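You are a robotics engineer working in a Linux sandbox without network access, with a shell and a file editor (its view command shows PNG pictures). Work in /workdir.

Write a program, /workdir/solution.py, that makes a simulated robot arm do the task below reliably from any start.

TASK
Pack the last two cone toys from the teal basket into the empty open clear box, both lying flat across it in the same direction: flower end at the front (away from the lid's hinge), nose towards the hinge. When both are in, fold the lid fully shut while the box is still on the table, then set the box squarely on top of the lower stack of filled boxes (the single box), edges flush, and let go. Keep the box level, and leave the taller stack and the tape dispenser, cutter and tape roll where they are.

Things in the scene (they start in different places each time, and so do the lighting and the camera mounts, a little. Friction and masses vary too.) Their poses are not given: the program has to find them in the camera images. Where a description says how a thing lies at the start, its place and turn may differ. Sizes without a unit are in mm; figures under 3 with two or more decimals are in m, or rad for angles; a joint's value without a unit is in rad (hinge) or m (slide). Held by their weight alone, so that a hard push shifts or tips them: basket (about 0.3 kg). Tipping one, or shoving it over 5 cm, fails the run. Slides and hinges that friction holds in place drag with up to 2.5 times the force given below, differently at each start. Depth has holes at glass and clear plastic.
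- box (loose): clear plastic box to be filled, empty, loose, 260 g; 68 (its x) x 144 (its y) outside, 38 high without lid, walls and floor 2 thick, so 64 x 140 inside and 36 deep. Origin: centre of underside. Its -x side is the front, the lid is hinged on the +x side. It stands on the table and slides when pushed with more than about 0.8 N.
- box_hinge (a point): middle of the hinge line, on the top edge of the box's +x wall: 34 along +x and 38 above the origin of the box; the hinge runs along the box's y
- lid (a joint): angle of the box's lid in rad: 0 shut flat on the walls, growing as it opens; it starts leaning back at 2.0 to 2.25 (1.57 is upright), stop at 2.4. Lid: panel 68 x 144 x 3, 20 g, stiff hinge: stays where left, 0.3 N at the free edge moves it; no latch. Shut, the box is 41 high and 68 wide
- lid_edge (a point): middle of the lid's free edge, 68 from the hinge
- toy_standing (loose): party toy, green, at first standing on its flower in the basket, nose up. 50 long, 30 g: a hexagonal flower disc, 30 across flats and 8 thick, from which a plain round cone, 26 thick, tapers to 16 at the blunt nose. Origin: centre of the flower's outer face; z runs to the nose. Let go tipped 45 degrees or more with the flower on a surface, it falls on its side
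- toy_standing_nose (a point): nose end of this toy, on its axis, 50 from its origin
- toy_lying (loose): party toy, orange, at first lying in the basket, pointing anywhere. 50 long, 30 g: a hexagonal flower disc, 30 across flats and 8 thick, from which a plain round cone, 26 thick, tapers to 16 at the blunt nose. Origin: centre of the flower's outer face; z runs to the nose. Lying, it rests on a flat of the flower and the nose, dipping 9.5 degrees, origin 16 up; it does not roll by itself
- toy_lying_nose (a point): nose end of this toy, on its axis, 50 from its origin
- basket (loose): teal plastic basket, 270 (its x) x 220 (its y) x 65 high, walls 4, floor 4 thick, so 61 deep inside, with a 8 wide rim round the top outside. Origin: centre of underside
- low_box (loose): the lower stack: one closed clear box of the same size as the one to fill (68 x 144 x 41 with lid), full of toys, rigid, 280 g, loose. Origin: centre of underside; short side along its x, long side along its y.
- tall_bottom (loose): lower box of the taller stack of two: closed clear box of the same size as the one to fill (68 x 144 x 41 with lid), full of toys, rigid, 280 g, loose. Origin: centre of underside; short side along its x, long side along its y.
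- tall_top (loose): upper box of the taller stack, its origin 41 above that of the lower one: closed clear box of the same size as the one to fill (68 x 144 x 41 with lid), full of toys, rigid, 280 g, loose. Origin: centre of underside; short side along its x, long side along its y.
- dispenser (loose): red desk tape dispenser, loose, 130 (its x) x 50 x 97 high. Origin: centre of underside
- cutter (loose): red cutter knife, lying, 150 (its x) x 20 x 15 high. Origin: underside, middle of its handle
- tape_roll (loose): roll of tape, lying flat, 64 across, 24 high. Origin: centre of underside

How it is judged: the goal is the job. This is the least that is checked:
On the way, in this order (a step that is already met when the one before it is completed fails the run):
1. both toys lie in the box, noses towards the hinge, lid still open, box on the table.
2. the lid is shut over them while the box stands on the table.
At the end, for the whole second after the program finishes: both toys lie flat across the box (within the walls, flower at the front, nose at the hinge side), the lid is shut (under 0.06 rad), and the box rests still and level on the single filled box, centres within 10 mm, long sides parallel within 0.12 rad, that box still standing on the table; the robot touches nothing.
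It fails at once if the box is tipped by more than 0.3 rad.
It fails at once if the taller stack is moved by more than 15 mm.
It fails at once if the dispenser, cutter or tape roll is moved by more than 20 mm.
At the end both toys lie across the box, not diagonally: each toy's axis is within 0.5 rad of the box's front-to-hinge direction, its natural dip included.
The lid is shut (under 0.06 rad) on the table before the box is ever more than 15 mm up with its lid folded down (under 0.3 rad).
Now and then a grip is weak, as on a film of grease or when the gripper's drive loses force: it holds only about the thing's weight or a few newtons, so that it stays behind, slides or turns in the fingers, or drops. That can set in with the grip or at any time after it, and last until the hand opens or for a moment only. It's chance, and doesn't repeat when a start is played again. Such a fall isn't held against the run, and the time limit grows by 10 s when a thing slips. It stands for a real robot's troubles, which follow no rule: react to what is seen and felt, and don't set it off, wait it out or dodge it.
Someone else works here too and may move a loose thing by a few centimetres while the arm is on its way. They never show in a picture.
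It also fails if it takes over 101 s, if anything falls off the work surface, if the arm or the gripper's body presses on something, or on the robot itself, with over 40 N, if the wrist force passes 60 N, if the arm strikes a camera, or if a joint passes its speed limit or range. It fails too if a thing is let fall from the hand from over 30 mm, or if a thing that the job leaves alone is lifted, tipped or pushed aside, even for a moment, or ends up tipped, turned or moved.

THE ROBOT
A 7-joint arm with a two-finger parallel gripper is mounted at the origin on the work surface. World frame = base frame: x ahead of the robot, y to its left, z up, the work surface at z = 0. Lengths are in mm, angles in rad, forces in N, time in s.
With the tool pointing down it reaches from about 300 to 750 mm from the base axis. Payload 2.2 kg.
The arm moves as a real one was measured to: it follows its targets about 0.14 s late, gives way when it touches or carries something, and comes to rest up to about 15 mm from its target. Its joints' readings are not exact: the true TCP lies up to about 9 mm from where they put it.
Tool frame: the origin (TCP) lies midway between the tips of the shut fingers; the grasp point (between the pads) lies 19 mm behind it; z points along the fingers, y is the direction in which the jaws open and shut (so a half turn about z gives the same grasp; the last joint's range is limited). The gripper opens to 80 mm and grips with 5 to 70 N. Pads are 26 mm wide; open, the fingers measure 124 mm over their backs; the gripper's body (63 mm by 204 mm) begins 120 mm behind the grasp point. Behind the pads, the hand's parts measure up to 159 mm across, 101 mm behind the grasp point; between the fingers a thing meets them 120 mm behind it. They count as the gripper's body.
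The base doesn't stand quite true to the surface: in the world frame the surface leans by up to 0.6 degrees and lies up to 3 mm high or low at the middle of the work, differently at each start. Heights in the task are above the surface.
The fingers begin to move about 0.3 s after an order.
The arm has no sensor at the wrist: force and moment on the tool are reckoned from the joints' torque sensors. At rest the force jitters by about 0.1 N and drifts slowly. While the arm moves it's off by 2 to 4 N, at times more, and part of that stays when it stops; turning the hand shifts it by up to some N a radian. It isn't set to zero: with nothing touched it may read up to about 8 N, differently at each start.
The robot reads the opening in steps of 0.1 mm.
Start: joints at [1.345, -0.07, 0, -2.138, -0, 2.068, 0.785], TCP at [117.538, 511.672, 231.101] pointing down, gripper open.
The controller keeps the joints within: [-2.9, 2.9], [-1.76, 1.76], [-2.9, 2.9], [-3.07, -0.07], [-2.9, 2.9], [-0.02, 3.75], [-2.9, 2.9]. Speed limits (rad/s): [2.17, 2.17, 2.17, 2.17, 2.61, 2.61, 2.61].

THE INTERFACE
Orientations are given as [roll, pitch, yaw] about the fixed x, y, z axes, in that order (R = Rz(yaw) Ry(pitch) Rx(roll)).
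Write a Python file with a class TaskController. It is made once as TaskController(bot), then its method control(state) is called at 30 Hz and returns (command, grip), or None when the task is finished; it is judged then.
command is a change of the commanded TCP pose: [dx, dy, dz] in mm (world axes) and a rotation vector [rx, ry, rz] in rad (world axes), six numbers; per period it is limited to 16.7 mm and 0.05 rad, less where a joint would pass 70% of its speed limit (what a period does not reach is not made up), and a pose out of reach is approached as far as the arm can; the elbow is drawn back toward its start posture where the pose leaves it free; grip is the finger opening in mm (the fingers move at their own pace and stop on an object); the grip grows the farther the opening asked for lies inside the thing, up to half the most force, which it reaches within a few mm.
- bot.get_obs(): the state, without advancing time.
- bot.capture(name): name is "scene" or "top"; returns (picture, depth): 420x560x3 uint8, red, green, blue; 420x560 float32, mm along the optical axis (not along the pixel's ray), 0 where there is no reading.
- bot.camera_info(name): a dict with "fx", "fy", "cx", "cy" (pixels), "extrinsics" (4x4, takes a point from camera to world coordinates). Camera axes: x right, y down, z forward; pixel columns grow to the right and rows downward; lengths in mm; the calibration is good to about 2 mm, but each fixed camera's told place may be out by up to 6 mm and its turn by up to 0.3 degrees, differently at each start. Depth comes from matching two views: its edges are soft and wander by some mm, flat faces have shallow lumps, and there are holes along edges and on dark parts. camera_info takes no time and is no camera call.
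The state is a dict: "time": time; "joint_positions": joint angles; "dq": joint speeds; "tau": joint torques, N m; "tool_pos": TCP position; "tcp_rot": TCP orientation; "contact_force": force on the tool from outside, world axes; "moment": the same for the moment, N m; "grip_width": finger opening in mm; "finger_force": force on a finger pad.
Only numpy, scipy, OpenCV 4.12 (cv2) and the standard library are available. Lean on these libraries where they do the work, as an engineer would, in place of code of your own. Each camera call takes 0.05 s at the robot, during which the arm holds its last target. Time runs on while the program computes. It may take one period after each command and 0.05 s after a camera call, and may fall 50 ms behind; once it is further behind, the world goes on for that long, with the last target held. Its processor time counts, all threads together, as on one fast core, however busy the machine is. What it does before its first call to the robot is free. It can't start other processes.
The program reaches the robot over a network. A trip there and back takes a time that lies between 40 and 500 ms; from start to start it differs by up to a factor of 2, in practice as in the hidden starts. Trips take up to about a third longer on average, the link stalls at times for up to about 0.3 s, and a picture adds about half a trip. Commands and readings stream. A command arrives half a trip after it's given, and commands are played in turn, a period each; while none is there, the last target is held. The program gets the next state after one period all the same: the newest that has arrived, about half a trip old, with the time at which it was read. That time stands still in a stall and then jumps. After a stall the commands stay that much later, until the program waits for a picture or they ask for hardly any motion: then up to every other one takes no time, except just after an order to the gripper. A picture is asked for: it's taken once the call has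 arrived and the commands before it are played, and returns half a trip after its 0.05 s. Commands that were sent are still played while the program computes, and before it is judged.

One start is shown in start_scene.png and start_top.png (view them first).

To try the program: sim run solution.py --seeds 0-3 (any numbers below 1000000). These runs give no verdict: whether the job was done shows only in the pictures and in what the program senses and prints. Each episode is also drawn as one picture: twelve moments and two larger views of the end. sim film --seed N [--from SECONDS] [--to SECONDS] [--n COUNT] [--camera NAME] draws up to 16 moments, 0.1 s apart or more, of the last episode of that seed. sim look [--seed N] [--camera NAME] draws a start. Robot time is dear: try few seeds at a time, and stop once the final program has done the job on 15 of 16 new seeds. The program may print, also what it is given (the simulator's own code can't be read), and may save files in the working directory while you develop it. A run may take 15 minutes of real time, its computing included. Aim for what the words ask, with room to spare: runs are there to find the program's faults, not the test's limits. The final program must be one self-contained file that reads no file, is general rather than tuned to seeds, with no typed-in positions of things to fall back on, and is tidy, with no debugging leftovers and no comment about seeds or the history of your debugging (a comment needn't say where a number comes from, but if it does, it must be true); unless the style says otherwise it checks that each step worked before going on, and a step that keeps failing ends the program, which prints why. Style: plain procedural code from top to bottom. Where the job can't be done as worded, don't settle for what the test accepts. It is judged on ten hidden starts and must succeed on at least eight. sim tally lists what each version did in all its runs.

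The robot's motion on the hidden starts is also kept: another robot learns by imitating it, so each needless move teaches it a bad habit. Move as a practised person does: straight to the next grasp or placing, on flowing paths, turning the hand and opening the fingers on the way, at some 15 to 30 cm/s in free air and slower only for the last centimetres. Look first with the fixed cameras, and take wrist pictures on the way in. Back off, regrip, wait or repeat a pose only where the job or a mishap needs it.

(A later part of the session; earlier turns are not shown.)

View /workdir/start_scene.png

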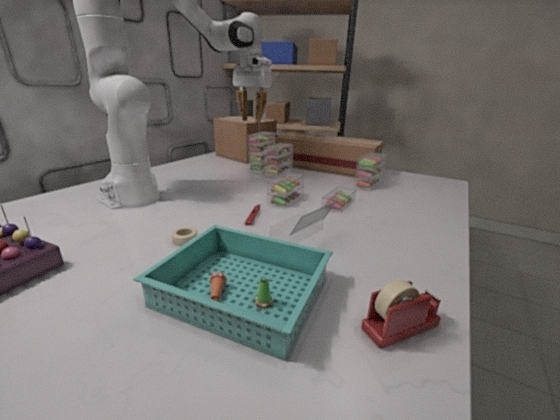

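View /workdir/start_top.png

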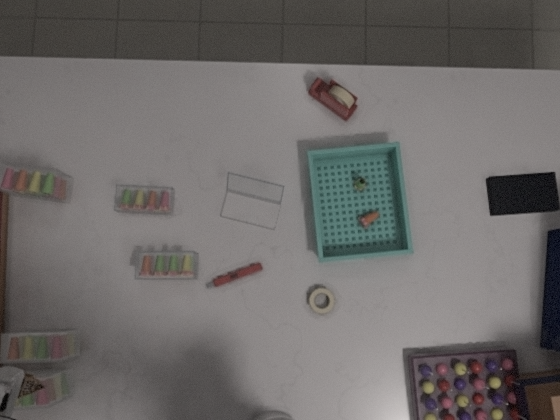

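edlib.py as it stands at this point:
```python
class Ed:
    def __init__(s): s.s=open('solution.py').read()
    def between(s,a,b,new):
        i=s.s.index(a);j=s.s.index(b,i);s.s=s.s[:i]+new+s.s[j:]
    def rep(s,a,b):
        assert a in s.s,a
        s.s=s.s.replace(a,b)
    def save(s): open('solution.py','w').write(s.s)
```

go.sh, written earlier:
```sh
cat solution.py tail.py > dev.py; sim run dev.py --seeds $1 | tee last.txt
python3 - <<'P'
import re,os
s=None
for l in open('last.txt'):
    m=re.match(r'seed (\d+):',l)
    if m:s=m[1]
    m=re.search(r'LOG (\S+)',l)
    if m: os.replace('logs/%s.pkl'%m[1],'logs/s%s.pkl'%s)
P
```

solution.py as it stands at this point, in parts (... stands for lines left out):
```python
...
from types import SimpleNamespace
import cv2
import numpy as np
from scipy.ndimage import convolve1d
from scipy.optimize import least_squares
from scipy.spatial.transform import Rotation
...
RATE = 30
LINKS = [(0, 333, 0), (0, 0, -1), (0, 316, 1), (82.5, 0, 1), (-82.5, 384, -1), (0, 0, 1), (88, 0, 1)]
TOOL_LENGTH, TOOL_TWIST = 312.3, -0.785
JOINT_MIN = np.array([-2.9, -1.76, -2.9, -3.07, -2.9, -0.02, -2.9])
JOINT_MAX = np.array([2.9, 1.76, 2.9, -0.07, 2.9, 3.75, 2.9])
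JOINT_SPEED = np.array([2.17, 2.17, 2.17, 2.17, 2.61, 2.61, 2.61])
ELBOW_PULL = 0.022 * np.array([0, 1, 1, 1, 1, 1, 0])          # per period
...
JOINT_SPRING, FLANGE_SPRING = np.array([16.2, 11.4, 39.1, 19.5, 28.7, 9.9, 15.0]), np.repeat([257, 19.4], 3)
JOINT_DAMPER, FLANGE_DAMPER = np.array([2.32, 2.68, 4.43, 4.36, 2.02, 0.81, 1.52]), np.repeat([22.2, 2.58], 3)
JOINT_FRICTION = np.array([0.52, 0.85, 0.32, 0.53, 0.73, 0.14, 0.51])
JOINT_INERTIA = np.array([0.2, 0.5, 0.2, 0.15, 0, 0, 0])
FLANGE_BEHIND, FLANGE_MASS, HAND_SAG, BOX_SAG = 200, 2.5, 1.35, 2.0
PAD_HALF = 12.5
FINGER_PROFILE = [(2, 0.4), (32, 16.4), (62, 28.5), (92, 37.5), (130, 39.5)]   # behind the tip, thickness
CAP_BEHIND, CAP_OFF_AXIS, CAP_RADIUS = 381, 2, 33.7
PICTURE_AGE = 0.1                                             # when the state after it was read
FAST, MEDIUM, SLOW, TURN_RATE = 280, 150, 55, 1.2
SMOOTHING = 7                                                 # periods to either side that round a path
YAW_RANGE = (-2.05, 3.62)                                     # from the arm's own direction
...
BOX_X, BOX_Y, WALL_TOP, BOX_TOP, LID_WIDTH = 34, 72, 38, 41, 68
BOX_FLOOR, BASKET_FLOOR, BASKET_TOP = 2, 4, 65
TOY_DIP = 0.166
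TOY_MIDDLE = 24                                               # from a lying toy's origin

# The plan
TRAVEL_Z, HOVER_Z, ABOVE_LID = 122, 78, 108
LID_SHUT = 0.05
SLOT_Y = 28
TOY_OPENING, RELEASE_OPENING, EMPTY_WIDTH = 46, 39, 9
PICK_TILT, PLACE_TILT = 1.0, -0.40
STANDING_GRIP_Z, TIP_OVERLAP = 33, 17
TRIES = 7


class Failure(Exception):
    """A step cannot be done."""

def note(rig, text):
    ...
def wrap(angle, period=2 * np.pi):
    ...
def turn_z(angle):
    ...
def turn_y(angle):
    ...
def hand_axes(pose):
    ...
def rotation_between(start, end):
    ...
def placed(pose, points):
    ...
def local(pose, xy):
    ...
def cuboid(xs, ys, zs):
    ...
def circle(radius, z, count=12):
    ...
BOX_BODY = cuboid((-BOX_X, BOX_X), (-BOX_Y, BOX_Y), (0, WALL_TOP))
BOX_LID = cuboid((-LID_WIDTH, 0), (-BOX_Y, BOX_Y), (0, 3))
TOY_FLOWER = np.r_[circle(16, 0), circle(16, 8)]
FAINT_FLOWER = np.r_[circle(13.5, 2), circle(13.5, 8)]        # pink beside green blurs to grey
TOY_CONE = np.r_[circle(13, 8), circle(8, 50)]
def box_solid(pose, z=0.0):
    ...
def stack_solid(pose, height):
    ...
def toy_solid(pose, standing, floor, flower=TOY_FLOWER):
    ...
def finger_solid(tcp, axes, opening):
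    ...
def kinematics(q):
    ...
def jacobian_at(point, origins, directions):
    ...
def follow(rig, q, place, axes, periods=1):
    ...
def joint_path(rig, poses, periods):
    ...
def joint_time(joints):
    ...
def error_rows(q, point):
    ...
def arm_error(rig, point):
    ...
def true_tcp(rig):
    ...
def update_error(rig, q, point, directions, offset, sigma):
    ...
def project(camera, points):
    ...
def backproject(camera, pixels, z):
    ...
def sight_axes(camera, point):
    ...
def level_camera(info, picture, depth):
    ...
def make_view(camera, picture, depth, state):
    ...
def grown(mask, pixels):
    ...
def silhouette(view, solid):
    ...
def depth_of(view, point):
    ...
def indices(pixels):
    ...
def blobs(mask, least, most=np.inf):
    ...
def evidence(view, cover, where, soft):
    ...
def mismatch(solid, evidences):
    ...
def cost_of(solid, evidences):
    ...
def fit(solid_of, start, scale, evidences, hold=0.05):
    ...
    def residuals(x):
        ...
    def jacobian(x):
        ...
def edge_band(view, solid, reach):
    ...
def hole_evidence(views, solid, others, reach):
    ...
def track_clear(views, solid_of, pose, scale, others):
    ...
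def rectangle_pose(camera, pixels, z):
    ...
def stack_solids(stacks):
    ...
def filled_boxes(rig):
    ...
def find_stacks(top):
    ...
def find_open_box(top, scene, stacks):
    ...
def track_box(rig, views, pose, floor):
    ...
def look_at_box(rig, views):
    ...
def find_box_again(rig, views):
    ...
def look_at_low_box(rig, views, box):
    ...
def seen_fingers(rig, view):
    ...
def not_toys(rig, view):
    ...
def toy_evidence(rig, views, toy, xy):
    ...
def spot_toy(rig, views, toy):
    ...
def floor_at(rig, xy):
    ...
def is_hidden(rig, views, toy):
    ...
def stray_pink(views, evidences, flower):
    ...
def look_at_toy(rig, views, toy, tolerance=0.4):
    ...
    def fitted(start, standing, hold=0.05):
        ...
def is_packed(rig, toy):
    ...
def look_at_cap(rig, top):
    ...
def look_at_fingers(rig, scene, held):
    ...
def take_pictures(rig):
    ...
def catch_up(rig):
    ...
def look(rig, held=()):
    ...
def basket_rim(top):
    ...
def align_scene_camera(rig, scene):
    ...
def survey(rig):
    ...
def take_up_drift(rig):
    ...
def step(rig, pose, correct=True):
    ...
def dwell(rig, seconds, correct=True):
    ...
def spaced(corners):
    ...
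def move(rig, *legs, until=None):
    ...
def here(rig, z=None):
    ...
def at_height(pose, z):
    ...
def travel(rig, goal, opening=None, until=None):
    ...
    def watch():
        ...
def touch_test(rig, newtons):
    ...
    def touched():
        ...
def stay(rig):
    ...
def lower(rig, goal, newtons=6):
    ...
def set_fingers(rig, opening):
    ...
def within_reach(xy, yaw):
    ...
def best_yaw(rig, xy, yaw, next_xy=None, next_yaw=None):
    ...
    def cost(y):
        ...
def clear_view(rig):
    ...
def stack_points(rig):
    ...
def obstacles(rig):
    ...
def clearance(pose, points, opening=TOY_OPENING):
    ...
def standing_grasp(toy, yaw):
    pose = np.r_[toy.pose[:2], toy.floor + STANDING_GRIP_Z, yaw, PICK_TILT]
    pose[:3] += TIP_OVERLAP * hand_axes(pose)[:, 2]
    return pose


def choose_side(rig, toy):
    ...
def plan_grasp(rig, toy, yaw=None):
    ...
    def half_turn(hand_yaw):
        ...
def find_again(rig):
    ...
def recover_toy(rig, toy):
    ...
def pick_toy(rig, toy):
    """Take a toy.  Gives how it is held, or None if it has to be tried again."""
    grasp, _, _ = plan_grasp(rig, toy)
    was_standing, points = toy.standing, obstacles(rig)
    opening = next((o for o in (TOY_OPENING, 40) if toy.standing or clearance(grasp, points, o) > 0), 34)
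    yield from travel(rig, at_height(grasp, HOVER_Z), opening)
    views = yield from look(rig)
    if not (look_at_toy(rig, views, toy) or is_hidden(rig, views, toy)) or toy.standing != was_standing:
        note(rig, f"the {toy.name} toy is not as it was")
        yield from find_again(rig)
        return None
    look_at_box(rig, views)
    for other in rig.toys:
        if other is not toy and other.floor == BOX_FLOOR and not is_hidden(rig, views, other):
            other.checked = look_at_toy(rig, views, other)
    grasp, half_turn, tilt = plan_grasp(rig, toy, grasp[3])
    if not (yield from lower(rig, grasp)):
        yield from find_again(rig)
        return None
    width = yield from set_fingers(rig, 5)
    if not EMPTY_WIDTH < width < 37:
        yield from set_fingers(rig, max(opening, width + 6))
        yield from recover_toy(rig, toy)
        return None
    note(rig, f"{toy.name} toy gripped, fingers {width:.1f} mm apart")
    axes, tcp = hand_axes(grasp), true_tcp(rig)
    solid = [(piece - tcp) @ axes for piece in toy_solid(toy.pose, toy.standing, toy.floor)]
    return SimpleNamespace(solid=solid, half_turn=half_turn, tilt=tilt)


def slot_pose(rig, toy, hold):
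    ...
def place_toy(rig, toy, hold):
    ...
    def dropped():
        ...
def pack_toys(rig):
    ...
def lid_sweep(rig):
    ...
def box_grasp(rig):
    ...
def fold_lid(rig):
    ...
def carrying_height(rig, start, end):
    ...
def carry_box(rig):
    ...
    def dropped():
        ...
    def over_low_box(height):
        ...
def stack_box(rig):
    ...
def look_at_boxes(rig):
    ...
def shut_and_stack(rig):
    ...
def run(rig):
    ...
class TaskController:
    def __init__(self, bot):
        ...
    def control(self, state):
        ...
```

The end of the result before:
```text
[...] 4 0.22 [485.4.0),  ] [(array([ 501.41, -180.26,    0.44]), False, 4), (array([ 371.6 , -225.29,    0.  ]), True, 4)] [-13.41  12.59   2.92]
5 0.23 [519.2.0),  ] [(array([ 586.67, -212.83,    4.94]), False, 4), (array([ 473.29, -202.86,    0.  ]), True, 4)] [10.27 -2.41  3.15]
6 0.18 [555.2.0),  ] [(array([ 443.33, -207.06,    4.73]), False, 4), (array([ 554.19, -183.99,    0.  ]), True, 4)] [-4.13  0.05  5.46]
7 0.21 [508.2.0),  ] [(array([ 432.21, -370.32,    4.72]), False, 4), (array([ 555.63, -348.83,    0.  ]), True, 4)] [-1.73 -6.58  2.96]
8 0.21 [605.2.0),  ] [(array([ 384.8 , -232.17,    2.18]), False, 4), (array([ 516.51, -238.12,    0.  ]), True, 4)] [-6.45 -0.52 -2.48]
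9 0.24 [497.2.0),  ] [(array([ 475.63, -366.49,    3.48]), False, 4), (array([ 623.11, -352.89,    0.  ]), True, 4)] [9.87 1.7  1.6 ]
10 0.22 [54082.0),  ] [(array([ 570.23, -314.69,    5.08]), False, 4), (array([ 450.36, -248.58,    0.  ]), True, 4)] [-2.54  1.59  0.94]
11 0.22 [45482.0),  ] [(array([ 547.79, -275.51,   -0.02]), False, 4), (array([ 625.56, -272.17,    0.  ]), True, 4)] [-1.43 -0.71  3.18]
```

```bash
cd /workdir; python3 - <<'E'
from edlib import *
e=Ed();rep=e.rep
rep('''    axes, tcp = hand_axes(grasp), true_tcp(rig)
    solid =''','''    axes, tcp = hand_axes(grasp), true_tcp(rig)
    if not toy.standing and abs(width - CONE_WIDTH) < 2.5:     # the taper tells where along it the pads are
        tcp -= turn_z(toy.pose[2])[:, 0] * 2 * (width - CONE_WIDTH)
    solid =''')
rep("STANDING_GRIP_Z,","CONE_WIDTH = 19.9                                             # reading with the pads pressed into a lying toy\nSTANDING_GRIP_Z,")
e.save()
E
cat > inj.py <<'E'

_TC2=TaskController
class TaskController(_TC2):
    def __init__(s,bot):
        super().__init__(bot);k='%d_%d'%tuple(bot.camera_info('top')['extrinsics'][:2,3]*10)
        s.mode=MODES.get(k);s.n=0;s.g=80;s.left=None;print('INJECT',s.mode)
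        if s.mode=='lid':
            global lid_sweep
            o=lid_sweep;c=[0]
            def ls(rig):
                c[0]+=1;w=o(rig)
                if c[0]==2: w=w[:6]+[w[5]+[0,0,40,0,0],at_height(w[-1],130)+np.r_[placed([0,0,rig.box[2]],[-70,0,0]),0,0]]
                return w
            lid_sweep=ls
    def control(s,st):
        o=super().control(st)
        if o is None: return o
        c,g=o;r=s.rig;m=s.mode
        if g!=s.g and g in(5,50): s.n+=1;s.z=r.pose[2];s.p=r.pose[:2].copy()
        s.g=g
        if s.left is None and g in (5,50):
            d=np.linalg.norm(r.pose[:2]-s.p);db=np.linalg.norm(r.pose[:2]-r.box[:2])
            if (m=='stay1' and s.n==1 and st['grip_width']<25) or (m=='drop1' and s.n==1 and r.pose[2]>90) or (m=='drop2' and s.n==2 and d>130) or (m=='dropbox2' and s.n==2 and db<25) or (m=='boxstay' and g==50 and st['grip_width']<70) or (m=='boxdrop' and g==50 and r.pose[2]>60): s.left=22 if 'stay' in m else 12
            if (m=='weak1' and s.n==1 or m=='weak2' and s.n==2) and r.pose[2]>60: s.left=10**4;s.w=24.0 if s.n==1 else 23.2
        if s.left:
            s.left-=1
            if g not in (5,50): s.left=0
            else: g=s.w if 'weak' in m else 80 if g==50 else 38
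        return c,g
E
cat > goi.sh <<'E'
(cat solution.py tail.py; echo "MODES=$2"; cat inj.py) > dev_inject.py; sim run dev_inject.py --seeds $1 > last.txt; grep -v " obs \|drawn" last.txt
sed -n '2,$p' go.sh | bash
E
bash goi.sh 0-7 "{'3698_-122':'stay1','3635_70':'drop1','3597_122':'drop2','3616_23':'weak1','3625_-34':'weak2','3632_47':'boxstay','4004_-110':'boxdrop','3433_-146':'lid'}"
```

```text
seed 0: stopped at 0.00 s: the program stopped with an error, or used up its computing time (0.0 s)
  peaks (forces smoothed over 0.04 s; joint_speed as a share of its limit): {'wrist_N': 0.0, 'joint_speed': 0.0}
  printed:
    Traceback (most recent call last):
      File "/workdir/dev_inject.py", line 933
        pose = np.r_[toy.pose[:2], toy.floor + CONE_WIDTH = 19.9                                             # reading with the pads pressed into a lying toy
                                   ^^^^^^^^^^^^^^^^^^^^^^
    SyntaxError: cannot assign to expression here. Maybe you meant '==' instead of '='?
seed 1: stopped at 0.00 s: the program stopped with an error, or used up its computing time (0.0 s)
  peaks (forces smoothed over 0.04 s; joint_speed as a share of its limit): {'wrist_N': 0.0, 'joint_speed': 0.0}
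  printed:
    Traceback (most recent call last):
      File "/workdir/dev_inject.py", line 933
        pose = np.r_[toy.pose[:2], toy.floor + CONE_WIDTH = 19.9                                             # reading with the pads pressed into a lying toy
                                   ^^^^^^^^^^^^^^^^^^^^^^
    SyntaxError: cannot assign to expression here. Maybe you meant '==' instead of '='?
seed 2: stopped at 0.00 s: the program stopped with an error, or used up its computing time (0.0 s)
  peaks (forces smoothed over 0.04 s; joint_speed as a share of its limit): {'wrist_N': 0.0, 'joint_speed': 0.0}
  printed:
    Traceback (most recent call last):
      File "/workdir/dev_inject.py", line 933
        pose = np.r_[toy.pose[:2], toy.floor + CONE_WIDTH = 19.9                                             # reading with the pads pressed into a lying toy
                                   ^^^^^^^^^^^^^^^^^^^^^^
    SyntaxError: cannot assign to expression here. Maybe you meant '==' instead of '='?
seed 3: stopped at 0.00 s: the program stopped with an error, or used up its computing time (0.0 s)
  peaks (forces smoothed over 0.04 s; joint_speed as a share of its limit): {'wrist_N': 0.0, 'joint_speed': 0.0}
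  printed:
    Traceback (most recent call last):
      File "/workdir/dev_inject.py", line 933
        pose = np.r_[toy.pose[:2], toy.floor + CONE_WIDTH = 19.9                                             # reading with the pads pressed into a lying toy
                                   ^^^^^^^^^^^^^^^^^^^^^^
    SyntaxError: cannot assign to expression here. Maybe you meant '==' instead of '='?
seed 4: stopped at 0.00 s: the program stopped with an error, or used up its computing time (0.0 s)
  peaks (forces smoothed over 0.04 s; joint_speed as a share of its limit): {'wrist_N': 0.0, 'joint_speed': 0.0}
  printed:
    Traceback (most recent call last):
      File "/workdir/dev_inject.py", line 933
        pose = np.r_[toy.pose[:2], toy.floor + CONE_WIDTH = 19.9                                             # reading with the pads pressed into a lying toy
                                   ^^^^^^^^^^^^^^^^^^^^^^
    SyntaxError: cannot assign to expression here. Maybe you meant '==' instead of '='?
seed 5: stopped at 0.00 s: the program stopped with an error, or used up its computing time (0.0 s)
  peaks (forces smoothed over 0.04 s; joint_speed as a share of its limit): {'wrist_N': 0.0, 'joint_speed': 0.0}
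  printed:
    Traceback (most recent call last):
      File "/workdir/dev_inject.py", line 933
        pose = np.r_[toy.pose[:2], toy.floor + CONE_WIDTH = 19.9                                             # reading with the pads pressed into a lying toy
                                   ^^^^^^^^^^^^^^^^^^^^^^
    SyntaxError: cannot assign to expression here. Maybe you meant '==' instead of '='?
seed 6: stopped at 0.00 s: the program stopped with an error, or used up its computing time (0.0 s)
  peaks (forces smoothed over 0.04 s; joint_speed as a share of its limit): {'wrist_N': 0.0, 'joint_speed': 0.0}
  printed:
    Traceback (most recent call last):
      File "/workdir/dev_inject.py", line 933
        pose = np.r_[toy.pose[:2], toy.floor + CONE_WIDTH = 19.9                                             # reading with the pads pressed into a lying toy
                                   ^^^^^^^^^^^^^^^^^^^^^^
    SyntaxError: cannot assign to expression here. Maybe you meant '==' instead of '='?
seed 7: stopped at 0.00 s: the program stopped with an error, or used up its computing time (0.0 s)
  peaks (forces smoothed over 0.04 s; joint_speed as a share of its limit): {'wrist_N': 0.0, 'joint_speed': 0.0}
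  printed:
    Traceback (most recent call last):
      File "/workdir/dev_inject.py", line 933
        pose = np.r_[toy.pose[:2], toy.floor + CONE_WIDTH = 19.9                                             # reading with the pads pressed into a lying toy
                                   ^^^^^^^^^^^^^^^^^^^^^^
    SyntaxError: cannot assign to expression here. Maybe you meant '==' instead of '='?
8 run
```

```bash
cd /workdir; python3 - <<'E'
from edlib import *
e=Ed();rep=e.rep
rep("toy.floor + CONE_WIDTH = 19.9                                             # reading with the pads pressed into a lying toy\n","toy.floor + ")
e.save()
E
sed -i '1s/^/python3 -c "import solution" || exit 1; /' go.sh goi.sh
bash goi.sh 0-7 "{'3698_-122':'stay1','3635_70':'drop1','3597_122':'drop2','3616_23':'weak1','3625_-34':'weak2','3632_47':'boxstay','4004_-110':'boxdrop','3433_-146':'lid'}"
```

```text
seed 0: ran (52.93 s, 1.27 s of it while the program computed)
  peaks (forces smoothed over 0.04 s; joint_speed as a share of its limit): {'wrist_N': 10.06, 'joint_speed': 0.51}
  printed:
    INJECT stay1
      7.0 s  orange toy gripped, fingers 18.5 mm apart
      8.3 s  the orange toy is not in the fingers
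     14.7 s  orange toy gripped, fingers 18.5 mm apart
     21.2 s  orange toy laid down [-0.4 -0.9  0.6]
     26.7 s  green toy gripped, fingers 18.3 mm apart
     33.6 s  green toy laid down [-1.2  0.4 -1.9]
    [(array([ -1.4, -28.7]), 0.01, True), (array([-6.4, 28.6]), 0.33, True)]
     40.6 s  box on the table, lid at -0.012 rad
    held True [-1.36  0.6  -0.01 -0.66]
     48.2 s  box on the stack, 1.0 mm off centre and -0.000 rad askew, lid at -0.000 rad
     48.2 s  done
    LOG 3698_-122
seed 1: ran (38.19 s, 2.98 s of it while the program computed)
  peaks (forces smoothed over 0.04 s; joint_speed as a share of its limit): {'wrist_N': 1.94, 'joint_speed': 0.5}
  printed:
    INJECT drop1
      6.7 s  orange toy gripped, fingers 19.3 mm apart
      8.5 s  the orange toy is not in the fingers
     12.6 s  the orange toy is not as it was
     16.8 s  the orange toy is not as it was
     20.9 s  the orange toy is not as it was
     25.0 s  the orange toy is not as it was
     29.2 s  the orange toy is not as it was
     33.3 s  the orange toy is not as it was
     35.3 s  giving up: the toys could not be laid in the box
    LOG 3635_70
seed 2: ran (49.62 s, 1.56 s of it while the program computed)
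  peaks (forces smoothed over 0.04 s; joint_speed as a share of its limit): {'wrist_N': 8.85, 'joint_speed': 0.55}; upsets: ['box was moved 19 mm at 8.4 s']
  printed:
    INJECT drop2
      6.8 s  orange toy gripped, fingers 19.3 mm apart
     12.2 s  orange toy laid down [ 0.3  0.3 -0.1]
     17.3 s  green toy gripped, fingers 18.0 mm apart
     20.2 s  the green toy is not in the fingers
     26.5 s  green toy gripped, fingers 19.6 mm apart
     31.0 s  green toy laid down [0.2 0.  0.3]
    [(array([  1.4, -27.3]), -0.04, True), (array([-0.9, 28.8]), 0.04, True)]
     38.0 s  box on the table, lid at -0.005 rad
    held True [-1.29 -0.37 -0.01 -0.15]
     45.4 s  box on the stack, 1.2 mm off centre and -0.013 rad askew, lid at -0.005 rad
     45.4 s  done
    LOG 3597_122
seed 3: stopped at 101.01 s: out of time (101.01 s, 2.71 s of it while the program computed)
  peaks (forces smoothed over 0.04 s; joint_speed as a share of its limit): {'wrist_N': 11.93, 'joint_speed': 0.65}; upsets: ['box was moved 25 mm at 3.1 s']
  printed:
    INJECT weak1
      7.5 s  orange toy gripped, fingers 19.2 mm apart
     12.3 s  orange toy laid down [-0.8 -0.8  0.2]
     18.7 s  green toy gripped, fingers 18.0 mm apart
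     25.4 s  green toy laid down [-0.5 -0.3  1.1]
    [(array([  0., -28.]), 0.0, False), (array([-1.5, 28.6]), -0.03, True)]
     27.3 s  the toys may not lie as they should
     33.7 s  the arm fell short of its pose
     36.7 s  the orange toy is not in the fingers
     46.7 s  orange toy gripped, fingers 19.8 mm apart
     52.0 s  the orange toy is not in the fingers
     61.8 s  orange toy gripped, fingers 25.9 mm apart
     68.2 s  orange toy laid down [-0.8 -0.7  0.5]
    [(array([ -1.3, -34.7]), -2.91, True), (array([-3.2, 29.7]), -0.03, True)]
     70.1 s  the toys may not lie as they should
     77.5 s  orange toy gripped, fingers 19.2 mm apart
     83.7 s  orange toy laid down [-0.1  0.1 -0.3]
    [(array([  1.8, -29.4]), -0.02, True), (array([-3.5, 30. ]), -0.03, True)]
     90.8 s  box on the table, lid at 0.004 rad
    held True [0.21 0.14 0.   0.  ]
     99.2 s  box on the stack, 2.6 mm off centre and 0.002 rad askew, lid at -0.007 rad
     99.2 s  done
seed 4: ran (58.35 s, 1.88 s of it while the program computed)
  peaks (forces smoothed over 0.04 s; joint_speed as a share of its limit): {'wrist_N': 9.24, 'joint_speed': 0.51}
  printed:
    INJECT weak2
      7.1 s  orange toy gripped, fingers 20.0 mm apart
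     10.2 s  met something 26.7 mm early
     13.3 s  orange toy laid down [-0.7 -0.4 -1.6]
     18.9 s  green toy gripped, fingers 16.3 mm apart
     24.7 s  green toy laid down [-0.6  0.1  0. ]
    [(array([ -3.5, -27. ]), -0.02, True), (array([ 0. , 28.8]), 0.0, False)]
     26.5 s  the toys may not lie as they should
     33.8 s  green toy gripped, fingers 16.5 mm apart
     38.9 s  green toy laid down [ 0.9 -0.5 -1.8]
    [(array([ -4. , -26.7]), -0.01, True), (array([-3.3, 30.7]), 0.07, True)]
     45.9 s  box on the table, lid at 0.000 rad
    held True [-1.71 -0.48 -0.01 -0.6 ]
     53.5 s  box on the stack, 1.7 mm off centre and -0.007 rad askew, lid at -0.007 rad
     53.5 s  done
    LOG 3625_-34
seed 5: ran (48.22 s, 1.27 s of it while the program computed)
  peaks (forces smoothed over 0.04 s; joint_speed as a share of its limit): {'wrist_N': 7.98, 'joint_speed': 0.51}
  printed:
    INJECT boxstay
      6.8 s  orange toy gripped, fingers 19.7 mm apart
     11.8 s  orange toy laid down [-0.3 -0.1  0.9]
     17.2 s  green toy gripped, fingers 18.2 mm apart
     23.8 s  green toy laid down [ 0.1 -0.1 -1. ]
    [(array([ -0.8, -26. ]), 0.0, True), (array([-1.4, 29.6]), 0.02, True)]
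     30.5 s  box on the table, lid at -0.004 rad
     33.5 s  the box slipped out of the fingers
     34.9 s  box on the table, lid at -0.004 rad
    held True [-2.41 -0.47 -0.01  0.17]
     43.8 s  box on the stack, 1.2 mm off centre and -0.008 rad askew, lid at -0.007 rad
     43.8 s  done
    LOG 3632_47
seed 6: ran (56.83 s, 1.31 s of it while the program computed)
  peaks (forces smoothed over 0.04 s; joint_speed as a share of its limit): {'wrist_N': 6.67, 'joint_speed': 0.5}
  printed:
    INJECT boxdrop
      6.8 s  orange toy gripped, fingers 19.3 mm apart
     12.9 s  orange toy laid down [-0.   0.   1.5]
     19.4 s  green toy gripped, fingers 18.0 mm apart
     26.0 s  green toy laid down [0.7 0.3 0.2]
    [(array([ -0.2, -29. ]), -0.05, True), (array([-1. , 27.5]), 0.02, True)]
     33.2 s  box on the table, lid at -0.008 rad
     36.7 s  the box slipped out of the fingers
     38.1 s  box on the table, lid at 0.414 rad
     44.1 s  box on the table, lid at -0.007 rad
    held True [-2.9   1.14  0.04 -6.05]
     52.1 s  box on the stack, 3.9 mm off centre and -0.001 rad askew, lid at -0.005 rad
     52.1 s  done
    LOG 4004_-110
seed 7: ran (55.68 s, 1.68 s of it while the program computed)
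  peaks (forces smoothed over 0.04 s; joint_speed as a share of its limit): {'wrist_N': 7.45, 'joint_speed': 0.5}
  printed:
    INJECT lid
      6.8 s  orange toy gripped, fingers 19.4 mm apart
     11.7 s  orange toy laid down [0.6 0.2 1.6]
     17.2 s  green toy gripped, fingers 17.1 mm apart
     23.5 s  green toy laid down [-0.5  0.2  0.4]
    [(array([  0.3, -29.1]), -0.01, True), (array([-1.8, 30. ]), 0.0, True)]
     35.0 s  the box is not as expected
     37.5 s  box on the table, lid at 1.953 rad
     44.2 s  box on the table, lid at 0.005 rad
    held True [-0.49  1.36 -0.01 -0.  ]
     51.3 s  box on the stack, 1.0 mm off centre and -0.009 rad askew, lid at 0.004 rad
     51.3 s  done
    LOG 3433_-146
8 run
```

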